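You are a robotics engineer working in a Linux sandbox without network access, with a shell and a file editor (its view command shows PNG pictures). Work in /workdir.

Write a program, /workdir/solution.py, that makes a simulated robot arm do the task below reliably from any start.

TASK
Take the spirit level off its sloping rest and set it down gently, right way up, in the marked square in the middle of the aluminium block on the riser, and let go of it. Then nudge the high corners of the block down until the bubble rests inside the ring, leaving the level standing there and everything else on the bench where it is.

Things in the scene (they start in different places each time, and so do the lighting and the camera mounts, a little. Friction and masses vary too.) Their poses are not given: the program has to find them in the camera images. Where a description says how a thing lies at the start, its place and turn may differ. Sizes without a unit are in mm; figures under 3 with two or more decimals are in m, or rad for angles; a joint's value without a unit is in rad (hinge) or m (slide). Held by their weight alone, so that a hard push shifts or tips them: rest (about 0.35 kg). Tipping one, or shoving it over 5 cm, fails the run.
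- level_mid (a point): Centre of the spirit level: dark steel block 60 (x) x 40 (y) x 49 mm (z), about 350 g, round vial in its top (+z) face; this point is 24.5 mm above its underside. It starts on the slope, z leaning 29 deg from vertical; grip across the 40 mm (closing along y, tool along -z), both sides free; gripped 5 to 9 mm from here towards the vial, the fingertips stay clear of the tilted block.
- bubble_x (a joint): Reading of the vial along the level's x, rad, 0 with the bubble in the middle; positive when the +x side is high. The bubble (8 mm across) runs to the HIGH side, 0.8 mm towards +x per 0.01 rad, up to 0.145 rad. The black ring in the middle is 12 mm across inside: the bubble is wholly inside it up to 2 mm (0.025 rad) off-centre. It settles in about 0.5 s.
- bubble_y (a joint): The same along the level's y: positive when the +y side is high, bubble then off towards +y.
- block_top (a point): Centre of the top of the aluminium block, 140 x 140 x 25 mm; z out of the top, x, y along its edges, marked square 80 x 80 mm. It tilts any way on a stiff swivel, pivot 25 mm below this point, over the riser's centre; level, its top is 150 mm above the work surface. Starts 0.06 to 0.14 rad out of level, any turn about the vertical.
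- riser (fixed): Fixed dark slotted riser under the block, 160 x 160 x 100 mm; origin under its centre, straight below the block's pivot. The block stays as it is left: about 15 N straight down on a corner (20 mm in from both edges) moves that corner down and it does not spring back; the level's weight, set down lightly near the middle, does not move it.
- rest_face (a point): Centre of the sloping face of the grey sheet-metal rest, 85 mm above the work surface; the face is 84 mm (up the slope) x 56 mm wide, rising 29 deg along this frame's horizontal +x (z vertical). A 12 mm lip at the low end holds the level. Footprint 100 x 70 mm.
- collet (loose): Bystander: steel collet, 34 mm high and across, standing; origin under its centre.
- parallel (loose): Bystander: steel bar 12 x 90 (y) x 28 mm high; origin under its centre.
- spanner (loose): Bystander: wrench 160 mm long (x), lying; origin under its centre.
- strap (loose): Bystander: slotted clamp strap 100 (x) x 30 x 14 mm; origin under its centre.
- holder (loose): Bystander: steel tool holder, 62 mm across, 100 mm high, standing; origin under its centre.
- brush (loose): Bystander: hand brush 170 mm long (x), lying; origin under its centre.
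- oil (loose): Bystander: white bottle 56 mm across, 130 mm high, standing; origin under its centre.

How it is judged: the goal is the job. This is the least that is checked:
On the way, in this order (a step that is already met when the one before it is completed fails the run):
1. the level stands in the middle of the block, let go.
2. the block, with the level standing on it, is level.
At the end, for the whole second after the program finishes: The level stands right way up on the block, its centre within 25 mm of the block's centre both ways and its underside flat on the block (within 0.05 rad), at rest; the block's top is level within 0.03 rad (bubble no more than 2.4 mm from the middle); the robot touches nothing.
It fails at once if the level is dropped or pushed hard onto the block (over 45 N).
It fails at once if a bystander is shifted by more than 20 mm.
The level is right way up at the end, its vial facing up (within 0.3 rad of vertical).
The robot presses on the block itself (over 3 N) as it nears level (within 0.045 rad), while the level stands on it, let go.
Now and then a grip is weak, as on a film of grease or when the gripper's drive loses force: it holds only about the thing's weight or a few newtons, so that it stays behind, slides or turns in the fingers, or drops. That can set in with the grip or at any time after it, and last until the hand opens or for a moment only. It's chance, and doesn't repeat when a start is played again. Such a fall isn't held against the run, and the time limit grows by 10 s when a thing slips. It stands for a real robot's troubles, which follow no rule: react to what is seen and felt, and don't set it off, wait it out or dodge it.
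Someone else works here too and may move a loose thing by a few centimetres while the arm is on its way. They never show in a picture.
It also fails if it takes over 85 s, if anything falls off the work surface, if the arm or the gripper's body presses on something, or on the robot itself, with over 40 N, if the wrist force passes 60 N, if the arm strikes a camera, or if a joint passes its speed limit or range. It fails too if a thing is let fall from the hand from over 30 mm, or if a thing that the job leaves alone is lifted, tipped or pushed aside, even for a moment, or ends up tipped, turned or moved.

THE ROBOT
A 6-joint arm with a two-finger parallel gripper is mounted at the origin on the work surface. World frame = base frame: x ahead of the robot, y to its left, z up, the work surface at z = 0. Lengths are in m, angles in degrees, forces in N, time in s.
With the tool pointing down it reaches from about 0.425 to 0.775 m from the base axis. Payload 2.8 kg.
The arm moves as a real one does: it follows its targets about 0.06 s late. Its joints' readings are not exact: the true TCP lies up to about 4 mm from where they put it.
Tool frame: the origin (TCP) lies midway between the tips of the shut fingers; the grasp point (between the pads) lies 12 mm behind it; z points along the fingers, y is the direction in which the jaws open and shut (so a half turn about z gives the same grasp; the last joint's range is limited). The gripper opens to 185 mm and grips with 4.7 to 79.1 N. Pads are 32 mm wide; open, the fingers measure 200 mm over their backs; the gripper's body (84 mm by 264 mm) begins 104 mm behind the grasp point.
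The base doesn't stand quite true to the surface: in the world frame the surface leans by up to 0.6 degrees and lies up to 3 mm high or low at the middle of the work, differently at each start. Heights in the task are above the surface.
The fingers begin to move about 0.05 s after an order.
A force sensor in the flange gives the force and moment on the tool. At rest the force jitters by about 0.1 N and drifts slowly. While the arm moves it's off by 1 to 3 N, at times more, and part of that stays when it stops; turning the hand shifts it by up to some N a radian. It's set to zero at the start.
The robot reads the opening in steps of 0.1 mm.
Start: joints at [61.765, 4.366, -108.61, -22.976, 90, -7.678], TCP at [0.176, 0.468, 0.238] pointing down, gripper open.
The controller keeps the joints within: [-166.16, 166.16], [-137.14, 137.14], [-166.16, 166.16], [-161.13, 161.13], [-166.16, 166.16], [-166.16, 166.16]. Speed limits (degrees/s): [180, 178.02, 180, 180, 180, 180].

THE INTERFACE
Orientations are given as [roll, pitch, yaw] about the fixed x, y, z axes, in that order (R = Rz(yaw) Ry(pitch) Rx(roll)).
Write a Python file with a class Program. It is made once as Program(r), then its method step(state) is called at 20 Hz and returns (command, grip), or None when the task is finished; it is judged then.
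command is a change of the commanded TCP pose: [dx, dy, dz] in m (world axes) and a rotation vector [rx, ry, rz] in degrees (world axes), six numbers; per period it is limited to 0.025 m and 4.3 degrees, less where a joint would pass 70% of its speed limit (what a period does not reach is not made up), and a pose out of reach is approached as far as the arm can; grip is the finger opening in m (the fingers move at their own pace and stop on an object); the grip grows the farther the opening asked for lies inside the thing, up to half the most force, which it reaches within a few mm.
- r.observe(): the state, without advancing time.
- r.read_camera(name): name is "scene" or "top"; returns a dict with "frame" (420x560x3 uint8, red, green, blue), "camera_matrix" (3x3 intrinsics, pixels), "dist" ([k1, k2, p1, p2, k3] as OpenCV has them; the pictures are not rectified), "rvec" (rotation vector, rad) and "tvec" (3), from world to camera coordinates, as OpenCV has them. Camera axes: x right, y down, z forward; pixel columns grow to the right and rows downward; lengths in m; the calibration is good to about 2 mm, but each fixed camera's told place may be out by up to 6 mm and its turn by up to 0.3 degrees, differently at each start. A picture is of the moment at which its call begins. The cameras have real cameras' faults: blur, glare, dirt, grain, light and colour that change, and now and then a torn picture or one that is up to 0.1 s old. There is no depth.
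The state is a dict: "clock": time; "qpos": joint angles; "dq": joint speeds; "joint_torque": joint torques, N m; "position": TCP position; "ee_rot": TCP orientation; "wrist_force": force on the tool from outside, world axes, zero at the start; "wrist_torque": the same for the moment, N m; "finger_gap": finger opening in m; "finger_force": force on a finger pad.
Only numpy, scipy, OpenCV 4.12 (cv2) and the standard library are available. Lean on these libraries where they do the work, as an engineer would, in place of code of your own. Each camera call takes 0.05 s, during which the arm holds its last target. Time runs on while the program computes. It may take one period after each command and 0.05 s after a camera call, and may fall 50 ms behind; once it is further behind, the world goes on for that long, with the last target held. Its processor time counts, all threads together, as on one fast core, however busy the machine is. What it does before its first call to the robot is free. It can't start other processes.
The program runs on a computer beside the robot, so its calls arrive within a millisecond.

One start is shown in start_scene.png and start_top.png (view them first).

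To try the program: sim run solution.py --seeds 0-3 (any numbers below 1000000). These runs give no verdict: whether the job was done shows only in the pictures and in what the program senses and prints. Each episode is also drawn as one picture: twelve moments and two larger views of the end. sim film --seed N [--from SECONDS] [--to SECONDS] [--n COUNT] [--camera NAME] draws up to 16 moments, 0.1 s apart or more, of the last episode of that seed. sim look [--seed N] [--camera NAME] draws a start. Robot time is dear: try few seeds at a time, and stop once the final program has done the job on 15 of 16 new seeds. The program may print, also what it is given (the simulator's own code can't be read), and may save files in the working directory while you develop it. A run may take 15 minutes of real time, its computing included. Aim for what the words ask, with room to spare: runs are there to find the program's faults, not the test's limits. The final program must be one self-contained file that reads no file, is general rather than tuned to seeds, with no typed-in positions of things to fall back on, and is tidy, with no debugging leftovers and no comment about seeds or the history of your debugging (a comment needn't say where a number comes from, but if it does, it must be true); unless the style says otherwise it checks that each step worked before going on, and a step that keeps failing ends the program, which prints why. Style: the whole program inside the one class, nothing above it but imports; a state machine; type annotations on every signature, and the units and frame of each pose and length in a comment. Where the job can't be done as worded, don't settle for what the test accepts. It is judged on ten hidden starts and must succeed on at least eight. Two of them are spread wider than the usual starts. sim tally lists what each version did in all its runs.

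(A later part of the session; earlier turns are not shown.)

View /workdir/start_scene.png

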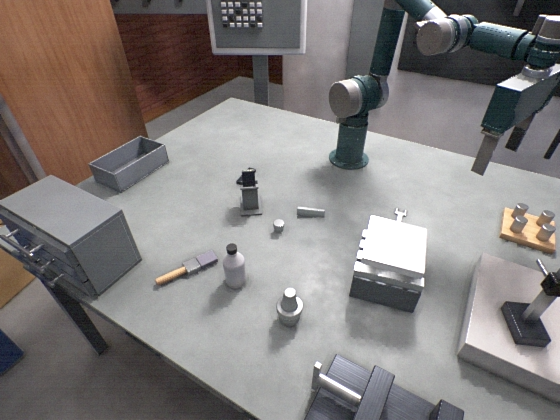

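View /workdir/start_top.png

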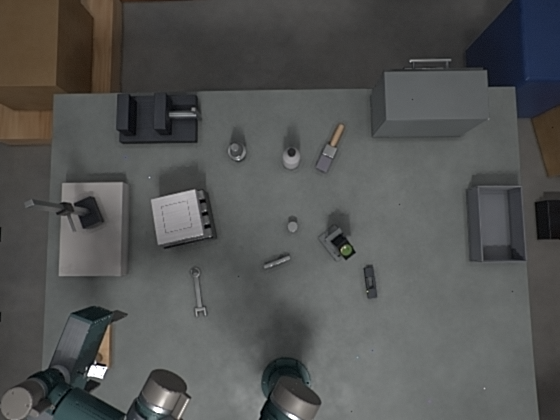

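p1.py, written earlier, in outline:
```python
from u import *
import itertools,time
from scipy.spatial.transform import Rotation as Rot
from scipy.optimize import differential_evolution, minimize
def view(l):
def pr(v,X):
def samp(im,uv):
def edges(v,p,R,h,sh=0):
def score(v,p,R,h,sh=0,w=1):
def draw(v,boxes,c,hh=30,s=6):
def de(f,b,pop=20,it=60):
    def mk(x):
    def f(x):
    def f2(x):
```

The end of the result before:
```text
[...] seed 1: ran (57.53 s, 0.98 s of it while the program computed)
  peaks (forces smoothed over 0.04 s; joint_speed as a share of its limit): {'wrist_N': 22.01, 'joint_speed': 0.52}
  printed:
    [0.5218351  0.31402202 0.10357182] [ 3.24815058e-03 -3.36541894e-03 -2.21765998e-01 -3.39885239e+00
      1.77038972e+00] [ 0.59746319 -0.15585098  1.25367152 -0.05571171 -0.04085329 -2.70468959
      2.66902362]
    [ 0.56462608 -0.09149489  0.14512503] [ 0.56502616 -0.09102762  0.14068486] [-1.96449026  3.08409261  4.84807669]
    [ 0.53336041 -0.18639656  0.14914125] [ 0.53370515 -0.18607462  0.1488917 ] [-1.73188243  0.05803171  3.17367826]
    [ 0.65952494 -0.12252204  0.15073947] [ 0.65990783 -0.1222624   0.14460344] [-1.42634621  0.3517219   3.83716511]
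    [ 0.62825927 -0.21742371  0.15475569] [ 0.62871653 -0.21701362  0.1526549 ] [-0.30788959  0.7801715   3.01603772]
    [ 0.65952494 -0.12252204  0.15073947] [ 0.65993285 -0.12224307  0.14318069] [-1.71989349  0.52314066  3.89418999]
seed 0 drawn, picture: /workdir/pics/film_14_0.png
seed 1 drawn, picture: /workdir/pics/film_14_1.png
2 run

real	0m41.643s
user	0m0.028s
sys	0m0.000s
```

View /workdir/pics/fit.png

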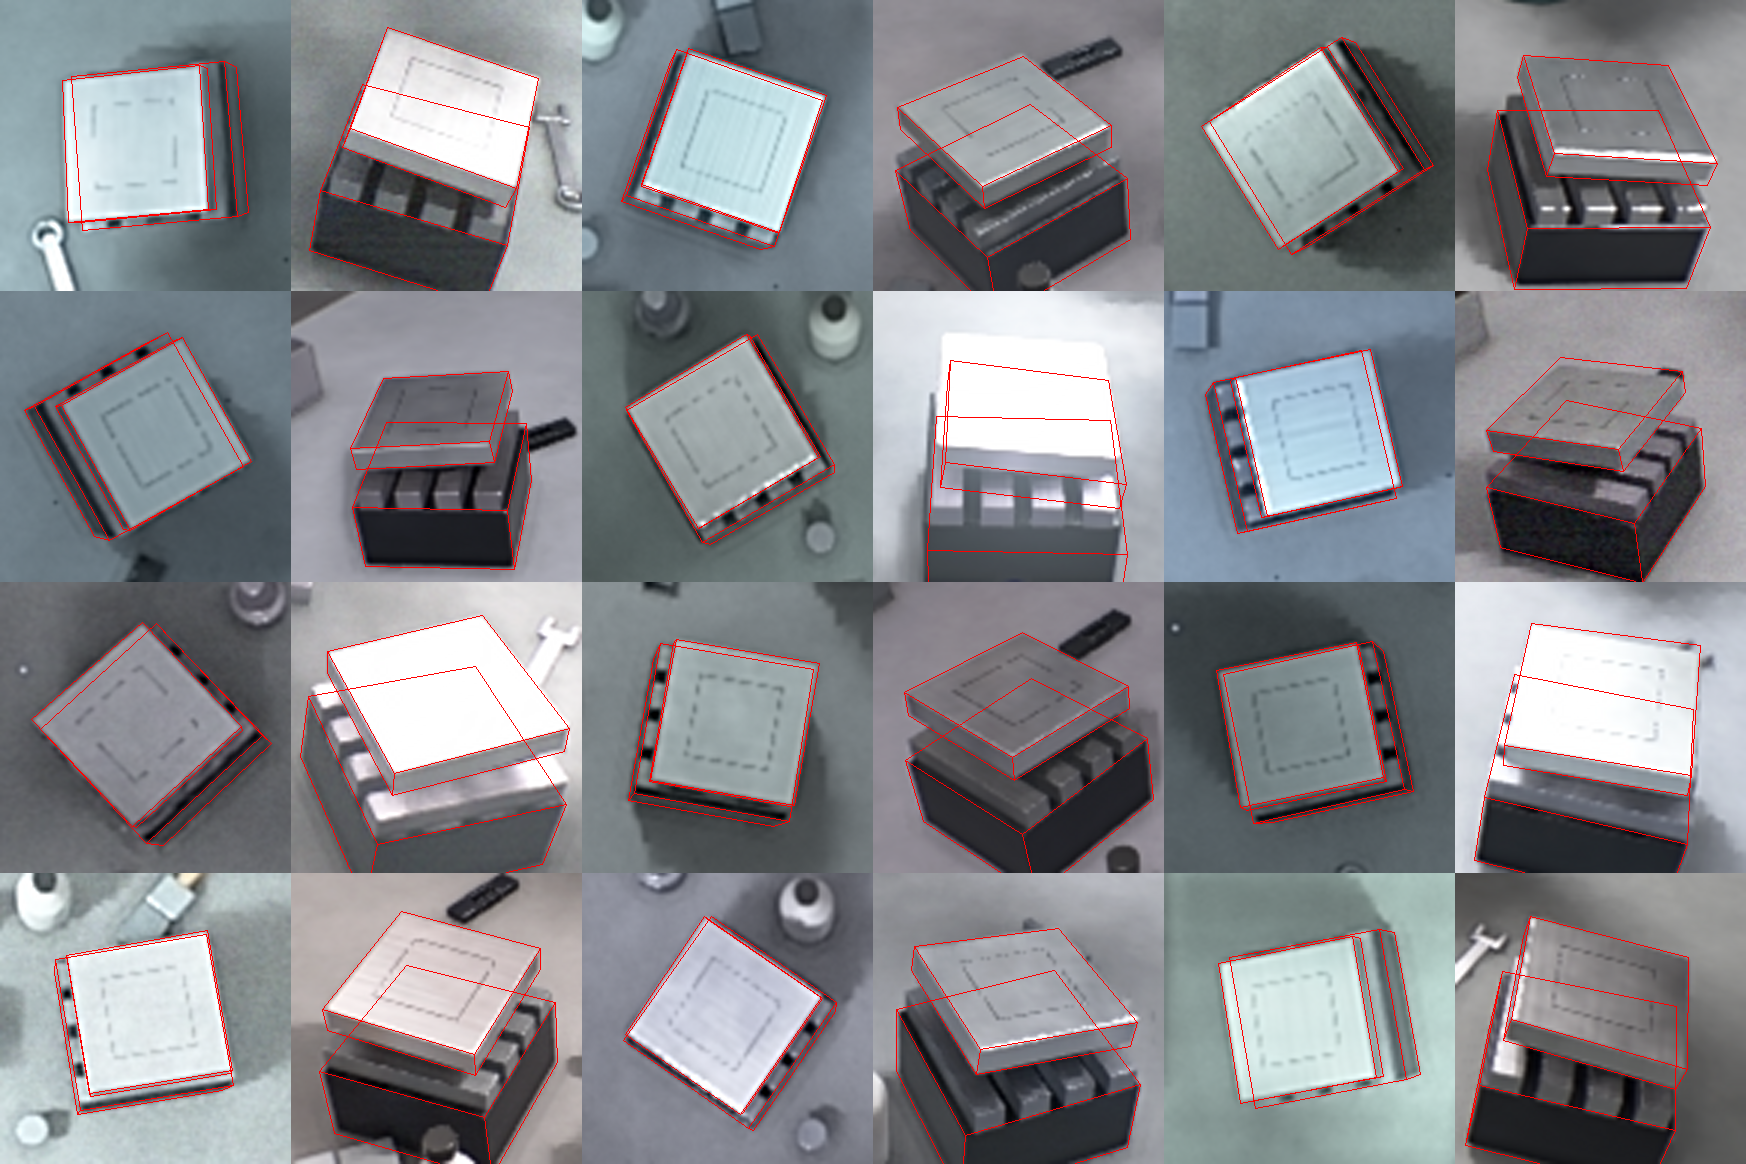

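```bash
cd /workdir; cat > a1.py <<'E'
from p1 import *
np.set_printoptions(precision=2,suppress=True,linewidth=200)
out=[]
for k in('-0.012499','-0.025679'):
    log,pics=pickle.load(open(f'data/e_{k}.pkl','rb'))
    for tag,sl in(('close',slice(0,24)),('lift',slice(0,None,2)),('place',slice(-16,None)),('open',slice(0,10)),('touch3',slice(-12,None)),('push3',slice(0,None,2))):
        for l in [l for l in log if l['tag']==tag][sl]: print(tag,round(l['clock'],2),l['position']*1e3,(l['cmd'][2]*1e3).round(2),l['wrist_force'],l['wrist_torque'],round(l['finger_gap']*1e3,1),round(l['finger_force'],1))
    for d in pics[1:]:
        for c in('top','scene'):
            p=d['st']['position']
            if p[2]>.25: p=pics[4]['st']['position']+[0,0,.01]; out.append(cv2.resize(crop(mean(d[c]),proj(d[c][0],p)[0],16,8),(273,273)))
            else: out.append(crop(mean(d[c]),proj(d[c][0],p)[0],45,3))
save('fit',grid(out,6))
E
python3 a1.py
```

View /workdir/pics/film_14_0.png

View /workdir/pics/fit.png

```text
close 8.95 [ 640.26 -227.75   99.82] 99.2 [ 3.02 -3.47  3.43] [-0.19  0.53 -0.1 ] 90.0 0.0
close 9.0 [ 640.25 -227.74   99.81] 99.2 [ 3.13 -3.59  3.29] [-0.2   0.54 -0.1 ] 85.9 0.0
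close 9.05 [ 640.26 -227.75   99.82] 99.2 [ 3.15 -3.77  3.24] [-0.19  0.54 -0.1 ] 78.4 0.0
close 9.1 [ 640.26 -227.74   99.82] 99.2 [ 3.12 -3.41  3.38] [-0.2   0.54 -0.1 ] 69.7 0.0
close 9.15 [ 640.26 -227.75   99.81] 99.2 [ 3.15 -3.71  3.34] [-0.2   0.53 -0.1 ] 60.5 0.0
close 9.2 [ 640.26 -227.74   99.82] 99.2 [ 3.14 -3.64  3.28] [-0.2   0.54 -0.1 ] 51.2 0.0
close 9.25 [ 640.25 -227.67   99.76] 99.2 [ 2.04 -3.27  2.94] [-0.16  0.66 -0.08] 41.8 0.2
close 9.3 [ 640.22 -227.84   99.79] 99.2 [ 2.71 -3.77  4.06] [-0.27  0.6  -0.14] 40.0 39.2
close 9.35 [ 640.22 -227.83   99.78] 99.2 [ 3.01 -3.77  4.2 ] [-0.15  0.58 -0.09] 40.0 39.2
close 9.4 [ 640.22 -227.82   99.79] 99.2 [ 2.98 -3.77  4.18] [-0.16  0.6  -0.11] 40.0 39.2
close 9.45 [ 640.23 -227.84   99.8 ] 99.2 [ 2.8  -3.71  4.07] [-0.18  0.61 -0.1 ] 40.0 39.2
close 9.5 [ 640.23 -227.83   99.81] 99.2 [ 2.64 -3.76  4.05] [-0.17  0.6  -0.1 ] 40.0 39.2
close 9.55 [ 640.23 -227.83   99.8 ] 99.2 [ 2.78 -3.68  4.27] [-0.17  0.6  -0.1 ] 40.0 39.2
close 9.6 [ 640.23 -227.84   99.8 ] 99.2 [ 2.83 -3.74  4.25] [-0.18  0.6  -0.1 ] 40.0 39.2
close 9.65 [ 640.22 -227.84   99.8 ] 99.2 [ 2.71 -3.92  4.34] [-0.17  0.6  -0.11] 40.0 39.2
close 9.7 [ 640.23 -227.85   99.8 ] 99.2 [ 2.74 -3.82  4.3 ] [-0.17  0.6  -0.11] 40.0 39.2
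close 9.75 [ 640.23 -227.83   99.79] 99.2 [ 2.62 -3.94  4.2 ] [-0.17  0.61 -0.1 ] 40.0 39.2
close 9.8 [ 640.21 -227.84   99.78] 99.2 [ 2.8  -3.61  4.05] [-0.17  0.6  -0.11] 40.0 39.2
close 9.85 [ 640.23 -227.84   99.8 ] 99.2 [ 2.96 -3.72  4.36] [-0.18  0.6  -0.1 ] 40.0 39.2
close 9.9 [ 640.23 -227.83   99.79] 99.2 [ 2.72 -3.64  4.12] [-0.17  0.59 -0.11] 40.0 39.2
close 9.95 [ 640.23 -227.83   99.79] 99.2 [ 2.82 -3.75  4.37] [-0.18  0.6  -0.1 ] 40.0 39.2
close 10.0 [ 640.22 -227.83   99.78] 99.2 [ 2.89 -3.89  4.21] [-0.18  0.6  -0.1 ] 40.0 39.2
close 10.05 [ 640.23 -227.83   99.8 ] 99.2 [ 2.72 -3.91  4.08] [-0.18  0.6  -0.1 ] 40.0 39.2
close 10.1 [ 640.23 -227.83   99.79] 99.2 [ 2.68 -3.93  4.31] [-0.17  0.6  -0.1 ] 40.0 39.2
lift 10.45 [ 640.23 -227.82   99.81] 99.54 [ 2.78 -3.74  4.12] [-0.17  0.59 -0.1 ] 40.0 39.2
lift 10.55 [ 640.19 -227.85  100.26] 102.13 [ 3.68 -3.91  0.08] [-0.33  0.91 -0.12] 40.0 39.2
lift 10.65 [ 639.91 -227.64  103.2 ] 106.61 [ 4.12 -3.98 -0.91] [-0.29  0.96 -0.1 ] 40.0 39.2
lift 10.75 [ 639.9  -227.65  109.09] 111.79 [ 3.23 -3.95 -0.51] [-0.28  0.94 -0.09] 40.0 39.2
lift 10.85 [ 639.79 -227.58  114.82] 116.27 [ 3.32 -3.56 -0.91] [-0.25  0.91 -0.09] 40.0 39.2
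lift 10.95 [ 639.98 -227.67  119.07] 118.86 [ 4.23 -3.61 -0.9 ] [-0.27  0.91 -0.1 ] 40.0 39.2
lift 11.05 [ 640.24 -227.85  120.75] 119.2 [ 3.93 -3.44 -0.69] [-0.27  0.9  -0.11] 40.0 39.2
lift 11.15 [ 640.18 -227.82  120.59] 119.2 [ 3.45 -3.57 -1.64] [-0.3   0.95 -0.1 ] 40.0 39.2
lift 11.25 [ 640.18 -227.82  120.6 ] 119.2 [ 3.46 -3.68 -1.51] [-0.29  0.96 -0.1 ] 40.0 39.2
lift 11.35 [ 640.19 -227.83  120.61] 119.2 [ 3.39 -3.54 -1.52] [-0.29  0.96 -0.1 ] 40.0 39.2
place 17.35 [449.98 265.14 172.24] 171.08 [ 4.35 -4.28 -4.  ] [ 0.12 -0.29 -0.02] 40.0 39.2
place 17.4 [449.98 265.12 171.84] 170.68 [ 3.94 -4.44 -3.8 ] [ 0.12 -0.28 -0.02] 40.0 39.2
place 17.45 [449.95 265.12 171.4 ] 170.28 [ 3.89 -4.62 -3.91] [ 0.11 -0.28 -0.03] 40.0 39.2
place 17.5 [449.96 265.12 171.01] 169.88 [ 3.91 -4.78 -4.09] [ 0.1  -0.28 -0.02] 40.0 39.2
place 17.55 [449.96 265.12 170.62] 169.48 [ 4.13 -4.3  -4.54] [ 0.11 -0.27 -0.02] 40.0 39.2
place 17.6 [449.96 265.12 170.22] 169.08 [ 3.81 -4.3  -4.79] [ 0.12 -0.26 -0.02] 40.0 39.2
place 17.65 [450.12 265.22 170.  ] 168.68 [ 3.39 -4.15 -1.32] [ 0.1  -0.   -0.04] 40.0 39.2
place 17.7 [450.41 265.35 169.97] 168.28 [ 3.26 -3.75  0.05] [ 0.11  0.02 -0.03] 40.0 39.2
place 17.75 [450.55 265.44 169.86] 168.28 [ 2.99 -3.39  2.01] [ 0.14  0.15 -0.04] 40.0 39.2
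place 17.8 [450.59 265.45 169.85] 168.28 [ 3.02 -3.14  2.31] [ 0.11  0.15 -0.04] 40.0 39.2
place 17.85 [450.6  265.45 169.86] 168.28 [ 2.95 -3.27  1.94] [ 0.11  0.15 -0.05] 40.0 39.2
place 17.9 [450.58 265.45 169.84] 168.28 [ 2.99 -3.3   2.38] [ 0.11  0.15 -0.05] 40.0 39.2
place 17.95 [450.6  265.44 169.86] 168.28 [ 2.98 -3.3   2.22] [ 0.11  0.15 -0.04] 40.0 39.2
place 18.0 [450.59 265.45 169.85] 168.28 [ 3.2  -3.22  2.47] [ 0.11  0.16 -0.04] 40.0 39.2
place 18.05 [450.58 265.45 169.85] 168.28 [ 3.41 -3.18  3.  ] [ 0.17  0.09 -0.04] 40.0 39.2
place 18.1 [450.53 265.45 169.8 ] 168.28 [ 4.36 -3.17  4.28] [ 0.16 -0.11 -0.02] 40.0 39.2
open 18.15 [450.52 265.44 169.79] 168.28 [ 4.46 -3.07  4.44] [ 0.17 -0.12 -0.02] 40.0 39.2
open 18.2 [450.31 265.33 169.47] 168.28 [ 3.59 -4.11 -0.45] [ 0.02 -0.22 -0.01] 44.1 0.0
open 18.25 [449.97 265.16 168.93] 168.28 [ 3.38 -4.28 -0.52] [ 0.02 -0.22 -0.02] 51.6 0.0
open 18.3 [449.77 265.07 168.58] 168.28 [ 4.76 -4.27 -0.42] [ 0.02 -0.23 -0.02] 60.4 0.0
open 18.35 [449.75 265.05 168.49] 168.28 [ 4.31 -4.43 -0.66] [ 0.01 -0.24 -0.03] 69.6 0.0
open 18.4 [449.74 265.05 168.5 ] 168.28 [ 4.5  -4.4  -0.57] [ 0.01 -0.24 -0.02] 76.3 0.0
open 18.45 [449.74 265.07 168.51] 168.28 [ 4.17 -4.54 -0.48] [ 0.01 -0.23 -0.02] 78.7 0.0
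open 18.5 [449.75 265.04 168.49] 168.28 [ 4.24 -4.66 -0.35] [ 0.01 -0.24 -0.02] 79.5 0.0
open 18.55 [449.74 265.05 168.49] 168.28 [ 4.41 -4.37 -0.39] [ 0.01 -0.24 -0.02] 79.9 0.0
open 18.6 [449.74 265.05 168.49] 168.28 [ 4.1  -4.45 -0.15] [ 0.   -0.24 -0.03] 80.0 0.0
touch3 35.55 [403.8  206.94 162.59] 161.58 [ 4.21 -4.2   0.37] [-0.14 -0.15 -0.05] 0.4 0.0
touch3 35.6 [403.81 206.93 162.34] 161.33 [ 4.04 -4.18  0.31] [-0.15 -0.14 -0.05] 0.4 0.0
touch3 35.65 [403.81 206.93 162.1 ] 161.08 [ 4.37 -4.07  0.04] [-0.14 -0.15 -0.05] 0.4 0.0
touch3 35.7 [403.8  206.94 161.84] 160.83 [ 4.04 -4.03  0.29] [-0.13 -0.14 -0.05] 0.4 0.0
touch3 35.75 [403.83 206.93 161.61] 160.58 [ 3.81 -4.25  0.83] [-0.21 -0.06 -0.05] 0.4 0.4
touch3 35.8 [403.84 206.93 161.38] 160.33 [ 2.85 -5.12  2.34] [-0.42  0.19 -0.04] 0.4 0.9
touch3 35.85 [403.82 206.91 161.19] 160.33 [ 1.71 -5.82  3.82] [-0.64  0.42 -0.03] 0.4 1.6
touch3 35.9 [403.83 206.91 161.16] 160.33 [ 1.53 -6.16  4.57] [-0.68  0.45 -0.04] 0.4 1.8
touch3 35.95 [403.84 206.91 161.18] 160.33 [ 1.6  -6.05  4.54] [-0.7   0.47 -0.04] 0.4 1.8
touch3 36.0 [403.82 206.9  161.16] 160.33 [ 1.52 -6.23  4.67] [-0.69  0.47 -0.04] 0.4 1.8
touch3 36.05 [403.84 206.91 161.17] 160.33 [ 1.67 -6.38  4.39] [-0.69  0.47 -0.03] 0.4 1.8
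touch3 36.1 [403.83 206.92 161.16] 160.33 [ 1.57 -6.25  4.61] [-0.69  0.47 -0.04] 0.4 1.8
push3 36.15 [403.84 206.91 161.16] 160.03 [ 1.15 -6.37  4.42] [-0.71  0.5  -0.04] 0.4 1.8
push3 36.25 [404.01 206.95 160.84] 159.43 [ 0.43 -6.9   6.85] [-0.96  0.89 -0.04] 0.4 2.9
push3 36.35 [404.12 206.68 160.31] 158.83 [-3.03 -9.25 11.3 ] [-1.48  1.69 -0.04] 0.4 5.1
push3 36.45 [404.23 206.49 159.9 ] 158.23 [ -5.75 -10.88  15.23] [-2.    2.46 -0.04] 0.4 6.9
push3 36.55 [404.31 206.28 159.49] 157.63 [ -8.07 -12.6   19.64] [-2.53  3.21 -0.05] 0.4 8.8
push3 36.65 [404.44 206.1  159.12] 157.03 [-11.48 -14.67  23.1 ] [-3.07  3.96 -0.06] 0.4 10.6
push3 36.75 [404.46 205.76 158.53] 156.43 [-12.59 -15.87  23.96] [-3.35  4.23 -0.05] 0.4 11.0
push3 36.85 [404.43 205.43 157.83] 155.83 [-12.77 -16.79  25.2 ] [-3.61  4.39 -0.06] 0.4 11.2
push3 36.95 [404.36 205.12 157.07] 155.23 [-12.76 -17.41  25.14] [-3.89  4.54 -0.05] 0.4 11.4
push3 37.05 [404.27 204.86 156.32] 154.63 [-13.88 -19.38  24.99] [-4.2   4.77 -0.04] 0.4 11.7
push3 37.15 [404.21 204.73 155.63] 154.03 [-13.51 -18.9   25.21] [-4.07  4.58 -0.03] 0.4 11.4
push3 37.25 [404.49 204.89 155.25] 153.43 [-11.47 -16.58  23.42] [-3.42  4.08 -0.04] 0.4 10.9
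push3 37.35 [404.56 204.88 154.7 ] 152.83 [-12.   -17.4   23.95] [-3.6   4.2  -0.02] 0.4 11.2
push3 37.45 [404.49 204.87 154.05] 152.23 [-11.96 -17.54  23.87] [-3.66  4.27 -0.02] 0.4 11.4
push3 37.55 [404.42 204.83 153.38] 151.63 [-12.22 -17.92  23.78] [-3.69  4.35 -0.01] 0.4 11.5
push3 37.65 [404.35 204.81 152.72] 151.03 [-13.01 -18.07  24.3 ] [-3.73  4.42 -0.01] 0.4 11.6
push3 37.75 [404.31 204.79 152.07] 150.43 [-13.01 -18.39  24.46] [-3.76  4.48 -0.01] 0.4 11.8
push3 37.85 [404.29 204.78 151.47] 149.83 [-13.7  -18.58  25.12] [-3.86  4.54 -0.03] 0.4 12.2
push3 37.95 [404.34 204.67 150.94] 149.23 [-15.75 -20.47  28.17] [-4.33  5.02 -0.01] 0.4 14.0
push3 38.05 [404.39 204.52 150.49] 148.63 [-19.14 -22.9   31.25] [-4.81  5.67  0.03] 0.4 15.7
push3 38.15 [404.37 204.35 150.15] 148.63 [-17.98 -23.53  30.36] [-4.9   5.44  0.  ] 0.4 15.4
push3 38.25 [404.38 204.31 150.14] 148.63 [-17.71 -23.43  29.6 ] [-4.88  5.4  -0.  ] 0.4 15.1
push3 38.35 [404.37 204.33 150.14] 148.63 [-17.56 -23.43  29.81] [-4.89  5.4  -0.01] 0.4 15.1
push3 38.45 [404.37 204.33 150.13] 148.63 [-17.7  -23.33  29.68] [-4.88  5.39 -0.01] 0.4 15.1
push3 38.85 [404.37 204.33 150.13] 149.03 [-17.5  -23.49  29.5 ] [-4.88  5.39 -0.  ] 0.4 15.1
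push3 38.95 [404.37 204.34 150.13] 149.43 [-17.49 -23.35  29.73] [-4.88  5.39 -0.01] 0.4 15.1
push3 39.05 [404.38 204.33 150.15] 149.83 [-17.46 -23.43  29.95] [-4.89  5.39 -0.01] 0.4 15.1
push3 39.15 [404.37 204.34 150.14] 150.23 [-17.73 -23.22  29.59] [-4.88  5.4  -0.01] 0.4 15.1
push3 39.25 [404.22 204.32 150.03] 150.63 [-13.98 -20.96  28.83] [-4.27  4.37 -0.06] 0.4 14.6
push3 39.35 [404.1  204.3  149.96] 151.03 [ -9.96 -18.29  27.22] [-3.63  3.35 -0.11] 0.4 13.9
push3 39.45 [404.02 204.35 150.16] 151.43 [ -5.44 -14.44  22.91] [-2.62  2.22 -0.15] 0.4 11.4
close 7.13 [524.48 313.88  99.8 ] 99.2 [-5.58  1.07 -1.05] [ 0.15  0.68 -0.03] 90.0 0.0
close 7.18 [524.48 313.88  99.81] 99.2 [-5.69  0.85 -1.3 ] [ 0.14  0.68 -0.04] 85.9 0.0
close 7.23 [524.49 313.88  99.81] 99.2 [-5.48  0.93 -1.17] [ 0.15  0.67 -0.03] 78.4 0.0
close 7.28 [524.49 313.88  99.83] 99.2 [-5.34  1.06 -1.21] [ 0.15  0.67 -0.04] 69.7 0.0
close 7.33 [524.49 313.88  99.82] 99.2 [-5.54  1.1  -1.31] [ 0.14  0.67 -0.03] 60.5 0.0
close 7.38 [524.49 313.87  99.8 ] 99.2 [-5.54  1.12 -1.15] [ 0.15  0.68 -0.03] 51.2 0.0
close 7.43 [524.53 313.81  99.81] 99.2 [-5.16  0.52 -1.53] [ 0.    0.61 -0.1 ] 41.8 0.3
close 7.48 [524.48 313.89  99.79] 99.2 [-6.77  1.21 -0.7 ] [0.25 0.7  0.01] 40.1 39.1
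close 7.53 [524.49 313.9   99.81] 99.2 [-6.39  1.07 -1.22] [ 0.12  0.64 -0.05] 40.1 39.1
close 7.58 [524.49 313.88  99.78] 99.2 [-6.51  0.91 -0.78] [ 0.14  0.67 -0.04] 40.1 39.1
close 7.63 [524.48 313.91  99.81] 99.2 [-6.36  1.28 -0.88] [ 0.14  0.65 -0.04] 40.1 39.1
close 7.68 [524.49 313.9   99.8 ] 99.2 [-6.4   0.91 -0.7 ] [ 0.13  0.66 -0.04] 40.1 39.1
close 7.73 [524.49 313.91  99.82] 99.2 [-6.38  1.21 -0.78] [ 0.14  0.66 -0.04] 40.1 39.1
close 7.78 [524.49 313.89  99.8 ] 99.2 [-6.45  0.89 -0.95] [ 0.14  0.66 -0.04] 40.1 39.1
close 7.83 [524.48 313.91  99.81] 99.2 [-6.42  0.96 -0.87] [ 0.14  0.66 -0.04] 40.1 39.1
close 7.88 [524.48 313.88  99.78] 99.2 [-6.45  0.97 -0.72] [ 0.14  0.66 -0.04] 40.1 39.1
close 7.93 [524.48 313.89  99.79] 99.2 [-6.28  1.17 -0.71] [ 0.14  0.67 -0.04] 40.1 39.1
close 7.98 [524.48 313.9   99.78] 99.2 [-6.43  0.87 -0.8 ] [ 0.14  0.66 -0.04] 40.1 39.1
close 8.03 [524.49 313.9   99.8 ] 99.2 [-6.32  0.87 -0.77] [ 0.14  0.66 -0.04] 40.1 39.1
close 8.08 [524.48 313.9   99.8 ] 99.2 [-6.29  0.92 -0.64] [ 0.15  0.65 -0.04] 40.1 39.1
close 8.13 [524.49 313.9   99.81] 99.2 [-6.39  1.15 -0.82] [ 0.14  0.66 -0.04] 40.1 39.1
close 8.18 [524.49 313.9   99.8 ] 99.2 [-6.08  1.06 -0.77] [ 0.15  0.66 -0.04] 40.1 39.1
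close 8.23 [524.49 313.9   99.81] 99.2 [-6.25  1.16 -0.9 ] [ 0.14  0.66 -0.05] 40.1 39.1
close 8.28 [524.48 313.92  99.8 ] 99.2 [-6.39  1.1  -0.83] [ 0.14  0.66 -0.04] 40.1 39.1
lift 8.63 [524.49 313.89  99.8 ] 99.54 [-6.52  1.04 -0.59] [ 0.14  0.66 -0.04] 40.1 39.1
lift 8.73 [524.42 314.   100.42] 102.13 [-5.81  1.07 -4.96] [ 0.25  1.06 -0.02] 40.1 39.1
lift 8.83 [524.12 313.8  103.52] 106.61 [-6.11  0.47 -4.76] [ 0.23  1.06 -0.05] 40.1 39.1
lift 8.93 [524.03 313.74 109.24] 111.79 [-6.51  0.97 -5.61] [ 0.23  1.04 -0.03] 40.1 39.1
lift 9.03 [524.17 313.84 115.14] 116.27 [-5.88  0.54 -4.69] [ 0.23  1.03 -0.04] 40.1 39.1
lift 9.13 [524.53 314.09 119.55] 118.86 [-6.24  0.73 -3.61] [ 0.22  1.01 -0.04] 40.1 39.1
lift 9.23 [524.63 314.15 120.98] 119.2 [-5.85  1.15 -3.72] [ 0.23  1.01 -0.03] 40.1 39.1
lift 9.33 [524.53 314.08 120.76] 119.2 [-6.09  1.28 -4.46] [ 0.23  1.05 -0.03] 40.1 39.1
lift 9.43 [524.54 314.1  120.78] 119.2 [-5.99  1.29 -4.63] [ 0.23  1.05 -0.04] 40.1 39.1
lift 9.53 [524.54 314.09 120.79] 119.2 [-6.24  1.11 -4.61] [ 0.23  1.05 -0.04] 40.1 39.1
place 15.23 [ 595.39 -152.25  172.62] 171.46 [-0.13  0.57 -2.6 ] [ 0.14  0.11 -0.  ] 40.1 39.1
place 15.28 [ 595.38 -152.25  172.22] 171.06 [-0.03  0.64 -2.95] [0.13 0.11 0.01] 40.1 39.1
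place 15.33 [ 595.38 -152.25  171.82] 170.66 [ 0.1   0.31 -2.9 ] [0.13 0.1  0.01] 40.1 39.1
place 15.38 [ 595.38 -152.26  171.4 ] 170.26 [ 0.6   0.1  -2.32] [ 0.13  0.1  -0.  ] 40.1 39.1
place 15.43 [ 595.38 -152.24  171.02] 169.86 [ 0.31  0.32 -1.91] [ 0.13  0.1  -0.  ] 40.1 39.1
place 15.48 [ 595.39 -152.25  170.62] 169.46 [ 0.27  0.14 -2.24] [0.13 0.11 0.  ] 40.1 39.1
place 15.53 [ 595.37 -152.25  170.2 ] 169.06 [ 0.04  0.65 -2.21] [ 0.14  0.15 -0.  ] 40.1 39.1
place 15.58 [ 595.55 -152.31  170.05] 168.66 [-0.85  0.45  0.39] [ 0.15  0.33 -0.02] 40.1 39.1
place 15.63 [ 595.74 -152.37  170.03] 168.66 [-0.82  0.67  0.93] [ 0.14  0.36 -0.03] 40.1 39.1
place 15.68 [ 595.77 -152.4   170.03] 168.66 [-0.94  0.98  1.22] [ 0.15  0.37 -0.02] 40.1 39.1
place 15.73 [ 595.77 -152.41  170.03] 168.66 [-0.76  1.01  1.18] [ 0.15  0.37 -0.03] 40.1 39.1
place 15.78 [ 595.77 -152.4   170.03] 168.66 [-1.12  0.83  1.06] [ 0.15  0.37 -0.03] 40.1 39.1
place 15.83 [ 595.79 -152.39  170.04] 168.66 [-0.88  0.94  1.31] [ 0.15  0.37 -0.02] 40.1 39.1
place 15.88 [ 595.78 -152.4   170.03] 168.66 [-1.    0.88  1.25] [ 0.15  0.36 -0.03] 40.1 39.1
place 15.93 [ 595.78 -152.42  170.05] 168.66 [-1.03  0.91  1.23] [ 0.14  0.37 -0.03] 40.1 39.1
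place 15.98 [ 595.78 -152.4   170.05] 168.66 [-0.93  0.95  1.26] [ 0.14  0.36 -0.02] 40.1 39.1
open 16.03 [ 595.78 -152.4   170.05] 168.66 [-1.28  0.83  1.08] [ 0.15  0.37 -0.03] 40.1 39.1
open 16.08 [ 595.69 -152.39  169.93] 168.66 [ 0.16 -0.12  0.09] [0.08 0.04 0.01] 44.1 0.0
open 16.13 [ 595.55 -152.32  169.78] 168.66 [-0.18  0.1   0.07] [0.08 0.06 0.  ] 51.6 0.0
open 16.18 [ 595.47 -152.28  169.66] 168.66 [0.05 0.33 0.28] [ 0.08  0.06 -0.  ] 60.4 0.0
open 16.23 [ 595.47 -152.28  169.58] 168.66 [-0.08  0.28  0.33] [ 0.09  0.06 -0.  ] 69.6 0.0
open 16.28 [ 595.44 -152.28  169.43] 168.66 [0.02 0.39 0.12] [0.1  0.06 0.01] 76.3 0.0
open 16.33 [ 595.44 -152.27  169.36] 168.66 [0.15 0.46 0.46] [0.09 0.07 0.  ] 78.7 0.0
open 16.38 [ 595.43 -152.29  169.32] 168.66 [0.13 0.28 0.38] [ 0.09  0.05 -0.  ] 79.5 0.0
open 16.43 [ 595.41 -152.29  169.31] 168.66 [-0.01  0.32  0.49] [0.09 0.06 0.01] 79.9 0.0
open 16.48 [ 595.41 -152.27  169.29] 168.66 [-0.06  0.06  0.59] [0.1  0.07 0.  ] 80.0 0.0
touch3 38.53 [ 628.5  -216.93  153.77] 152.76 [0.68 0.22 0.54] [ 0.02 -0.01 -0.  ] 0.4 0.0
touch3 38.58 [ 628.49 -216.94  153.51] 152.51 [0.32 0.29 0.09] [ 0.02 -0.   -0.01] 0.4 0.0
touch3 38.63 [ 628.49 -216.92  153.25] 152.26 [0.75 0.39 0.43] [ 0.02 -0.   -0.01] 0.4 0.0
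touch3 38.68 [ 628.51 -216.96  153.03] 152.01 [0.52 0.47 1.17] [-0.02  0.   -0.  ] 0.4 0.3
touch3 38.73 [ 628.6  -216.97  152.9 ] 151.76 [0.41 0.58 2.04] [ 0.03  0.05 -0.  ] 0.4 0.6
touch3 38.78 [ 628.65 -217.01  152.78] 151.51 [0.1  0.75 2.53] [ 0.06  0.12 -0.  ] 0.4 0.9
touch3 38.83 [ 628.7  -217.03  152.66] 151.51 [-0.01  0.79  3.17] [ 0.06  0.14 -0.01] 0.4 1.2
touch3 38.88 [ 628.71 -217.04  152.66] 151.51 [-0.06  0.8   3.36] [ 0.07  0.15 -0.01] 0.4 1.3
touch3 38.93 [ 628.71 -217.03  152.64] 151.51 [-0.13  0.91  3.45] [ 0.07  0.15 -0.02] 0.4 1.3
touch3 38.98 [ 628.71 -217.04  152.64] 151.51 [-0.12  0.85  3.26] [ 0.07  0.16 -0.02] 0.4 1.3
touch3 39.03 [ 628.71 -217.03  152.65] 151.51 [-0.24  0.98  3.28] [ 0.06  0.15 -0.02] 0.4 1.3
touch3 39.08 [ 628.72 -217.01  152.65] 151.51 [-0.31  0.78  3.02] [ 0.07  0.15 -0.01] 0.4 1.3
push3 39.13 [ 628.71 -217.04  152.65] 151.21 [-0.21  0.77  3.24] [ 0.07  0.16 -0.01] 0.4 1.3
push3 39.23 [ 628.83 -217.11  152.28] 150.61 [-0.59  0.82  5.35] [-0.01  0.2  -0.01] 0.4 2.5
push3 39.33 [ 629.01 -217.17  151.93] 150.01 [-1.29  1.56  7.51] [ 0.12  0.37 -0.03] 0.4 3.5
push3 39.43 [ 629.15 -217.23  151.64] 149.41 [-2.01  1.96  9.06] [ 0.25  0.57 -0.03] 0.4 4.3
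push3 39.53 [ 629.31 -217.28  151.4 ] 148.81 [-2.92  2.46 10.88] [ 0.4   0.76 -0.03] 0.4 5.1
push3 39.63 [ 629.45 -217.34  151.13] 148.21 [-3.32  3.23 12.43] [ 0.54  0.97 -0.05] 0.4 6.0
push3 39.73 [ 629.61 -217.4   150.88] 147.61 [-4.57  4.42 13.85] [ 0.69  1.18 -0.05] 0.4 6.8
push3 39.83 [ 629.73 -217.46  150.56] 147.01 [-5.15  4.13 14.48] [ 0.68  1.26 -0.05] 0.4 7.2
push3 39.93 [ 629.87 -217.56  150.2 ] 146.41 [-5.03  2.88 15.32] [ 0.48  1.27 -0.04] 0.4 7.4
push3 40.03 [ 630.   -217.67  149.8 ] 145.81 [-4.51  2.06 15.57] [ 0.27  1.3  -0.05] 0.4 7.6
push3 40.13 [ 630.13 -217.76  149.4 ] 145.21 [-5.09  1.59 16.29] [ 0.05  1.34 -0.04] 0.4 7.8
push3 40.23 [ 630.25 -217.86  148.99] 144.61 [-5.4   1.   17.04] [-0.17  1.39 -0.03] 0.4 8.0
push3 40.33 [ 630.37 -217.96  148.57] 144.01 [-5.66 -0.34 16.9 ] [-0.4   1.44 -0.03] 0.4 8.2
push3 40.43 [ 630.51 -218.06  148.21] 143.41 [-5.45 -0.99 17.62] [-0.61  1.48 -0.02] 0.4 8.4
push3 40.53 [ 630.64 -218.17  147.82] 142.81 [-5.52 -1.47 18.03] [-0.75  1.5  -0.03] 0.4 8.6
push3 40.63 [ 630.67 -218.32  147.33] 142.21 [-5.04 -2.35 18.46] [-0.87  1.47 -0.03] 0.4 8.7
push3 40.73 [ 630.74 -218.45  146.87] 141.61 [-5.07 -3.07 18.31] [-1.02  1.45 -0.02] 0.4 8.8
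push3 40.83 [ 630.81 -218.61  146.44] 141.01 [-4.86 -2.9  18.53] [-1.14  1.42 -0.02] 0.4 8.9
push3 40.93 [ 630.89 -218.73  145.97] 140.41 [-4.75 -3.97 18.97] [-1.26  1.4   0.  ] 0.4 9.1
push3 41.03 [ 630.96 -218.86  145.51] 139.81 [-4.09 -4.47 19.28] [-1.37  1.35  0.01] 0.4 9.2
push3 41.13 [ 631.05 -218.99  145.07] 139.21 [-4.14 -4.78 19.63] [-1.47  1.31  0.03] 0.4 9.3
push3 41.23 [ 631.1  -219.07  144.8 ] 139.21 [-3.58 -5.31 19.37] [-1.58  1.13  0.04] 0.4 9.2
push3 41.33 [ 631.1  -219.07  144.79] 139.21 [-3.62 -5.28 19.13] [-1.6   1.09  0.04] 0.4 9.0
push3 41.43 [ 631.11 -219.06  144.8 ] 139.21 [-3.7  -5.13 18.84] [-1.59  1.09  0.03] 0.4 9.0
push3 41.53 [ 631.11 -219.05  144.79] 139.21 [-3.66 -5.24 18.99] [-1.6   1.08  0.04] 0.4 9.0
push3 41.93 [ 631.1  -219.07  144.79] 139.61 [-3.65 -5.27 19.23] [-1.59  1.08  0.04] 0.4 9.0
push3 42.03 [ 631.09 -219.07  144.77] 140.01 [-3.36 -5.23 19.13] [-1.6   1.08  0.04] 0.4 9.0
push3 42.13 [ 631.1  -219.07  144.79] 140.41 [-3.63 -5.24 19.29] [-1.59  1.08  0.04] 0.4 9.0
push3 42.23 [ 631.12 -219.06  144.81] 140.81 [-3.48 -5.36 19.13] [-1.6   1.08  0.03] 0.4 9.0
push3 42.33 [ 631.12 -219.05  144.79] 141.21 [-3.49 -5.19 19.15] [-1.59  1.08  0.04] 0.4 9.0
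push3 42.43 [ 631.1  -219.07  144.81] 141.61 [-3.11 -5.66 19.33] [-1.67  1.    0.04] 0.4 9.1
push3 42.53 [ 630.93 -219.11  144.73] 142.01 [-1.72 -6.74 19.8 ] [-2.    0.66  0.06] 0.4 9.6
```

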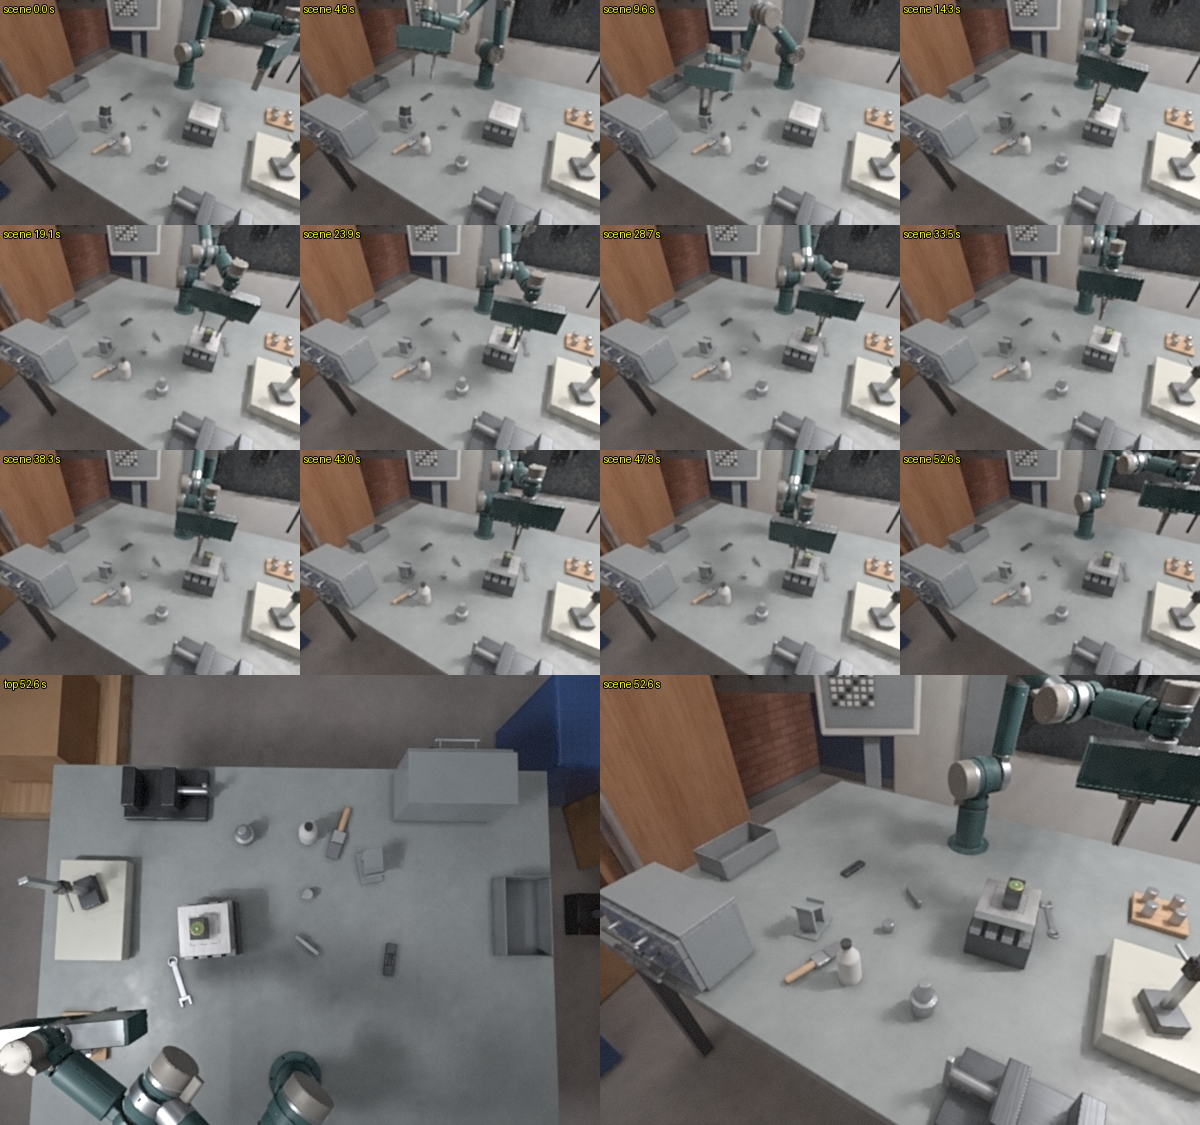

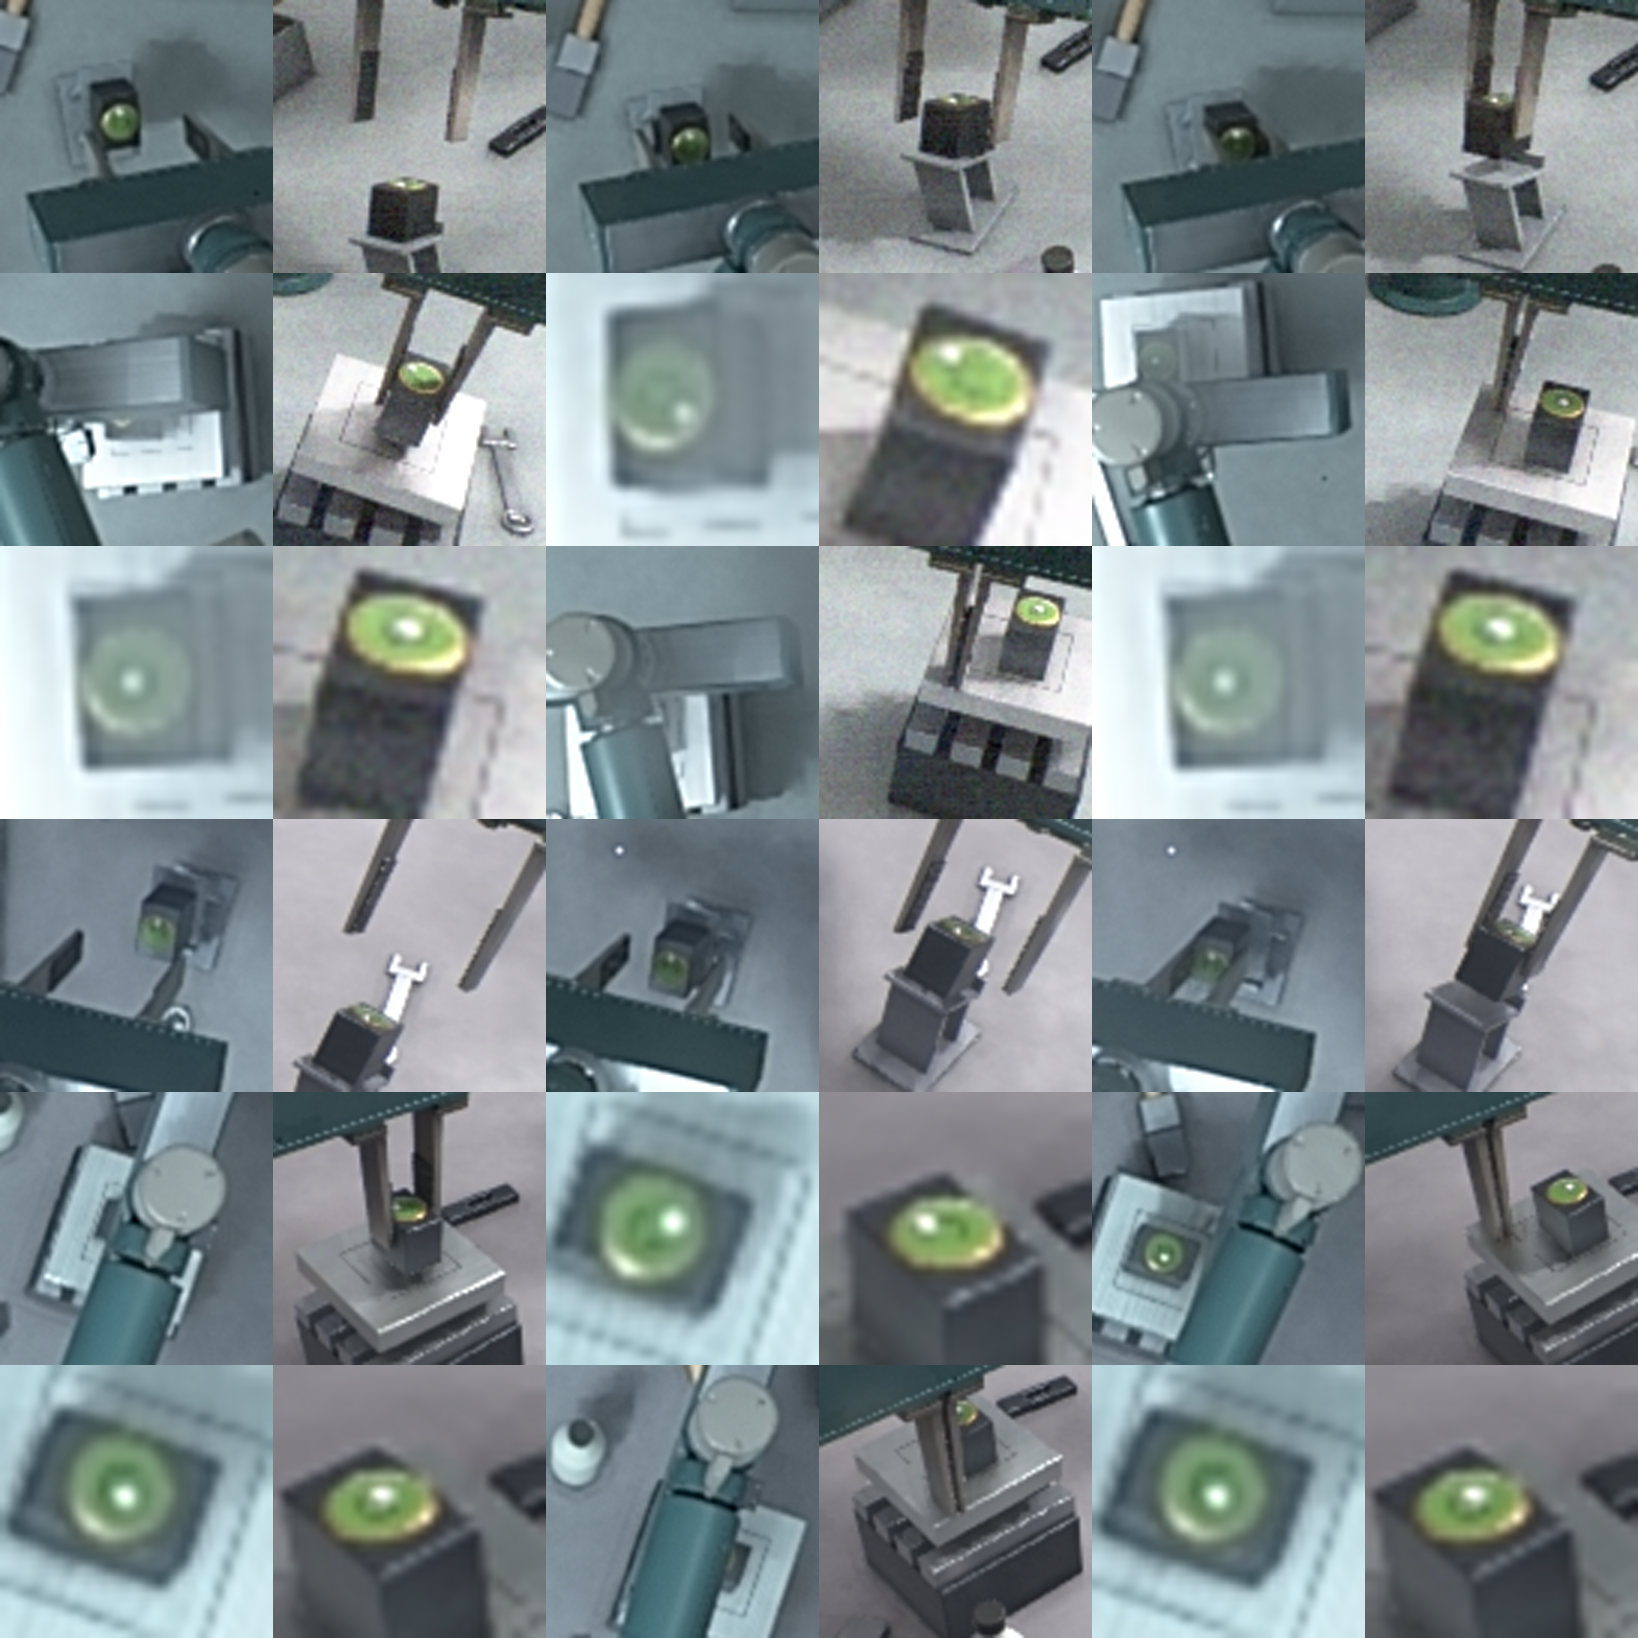

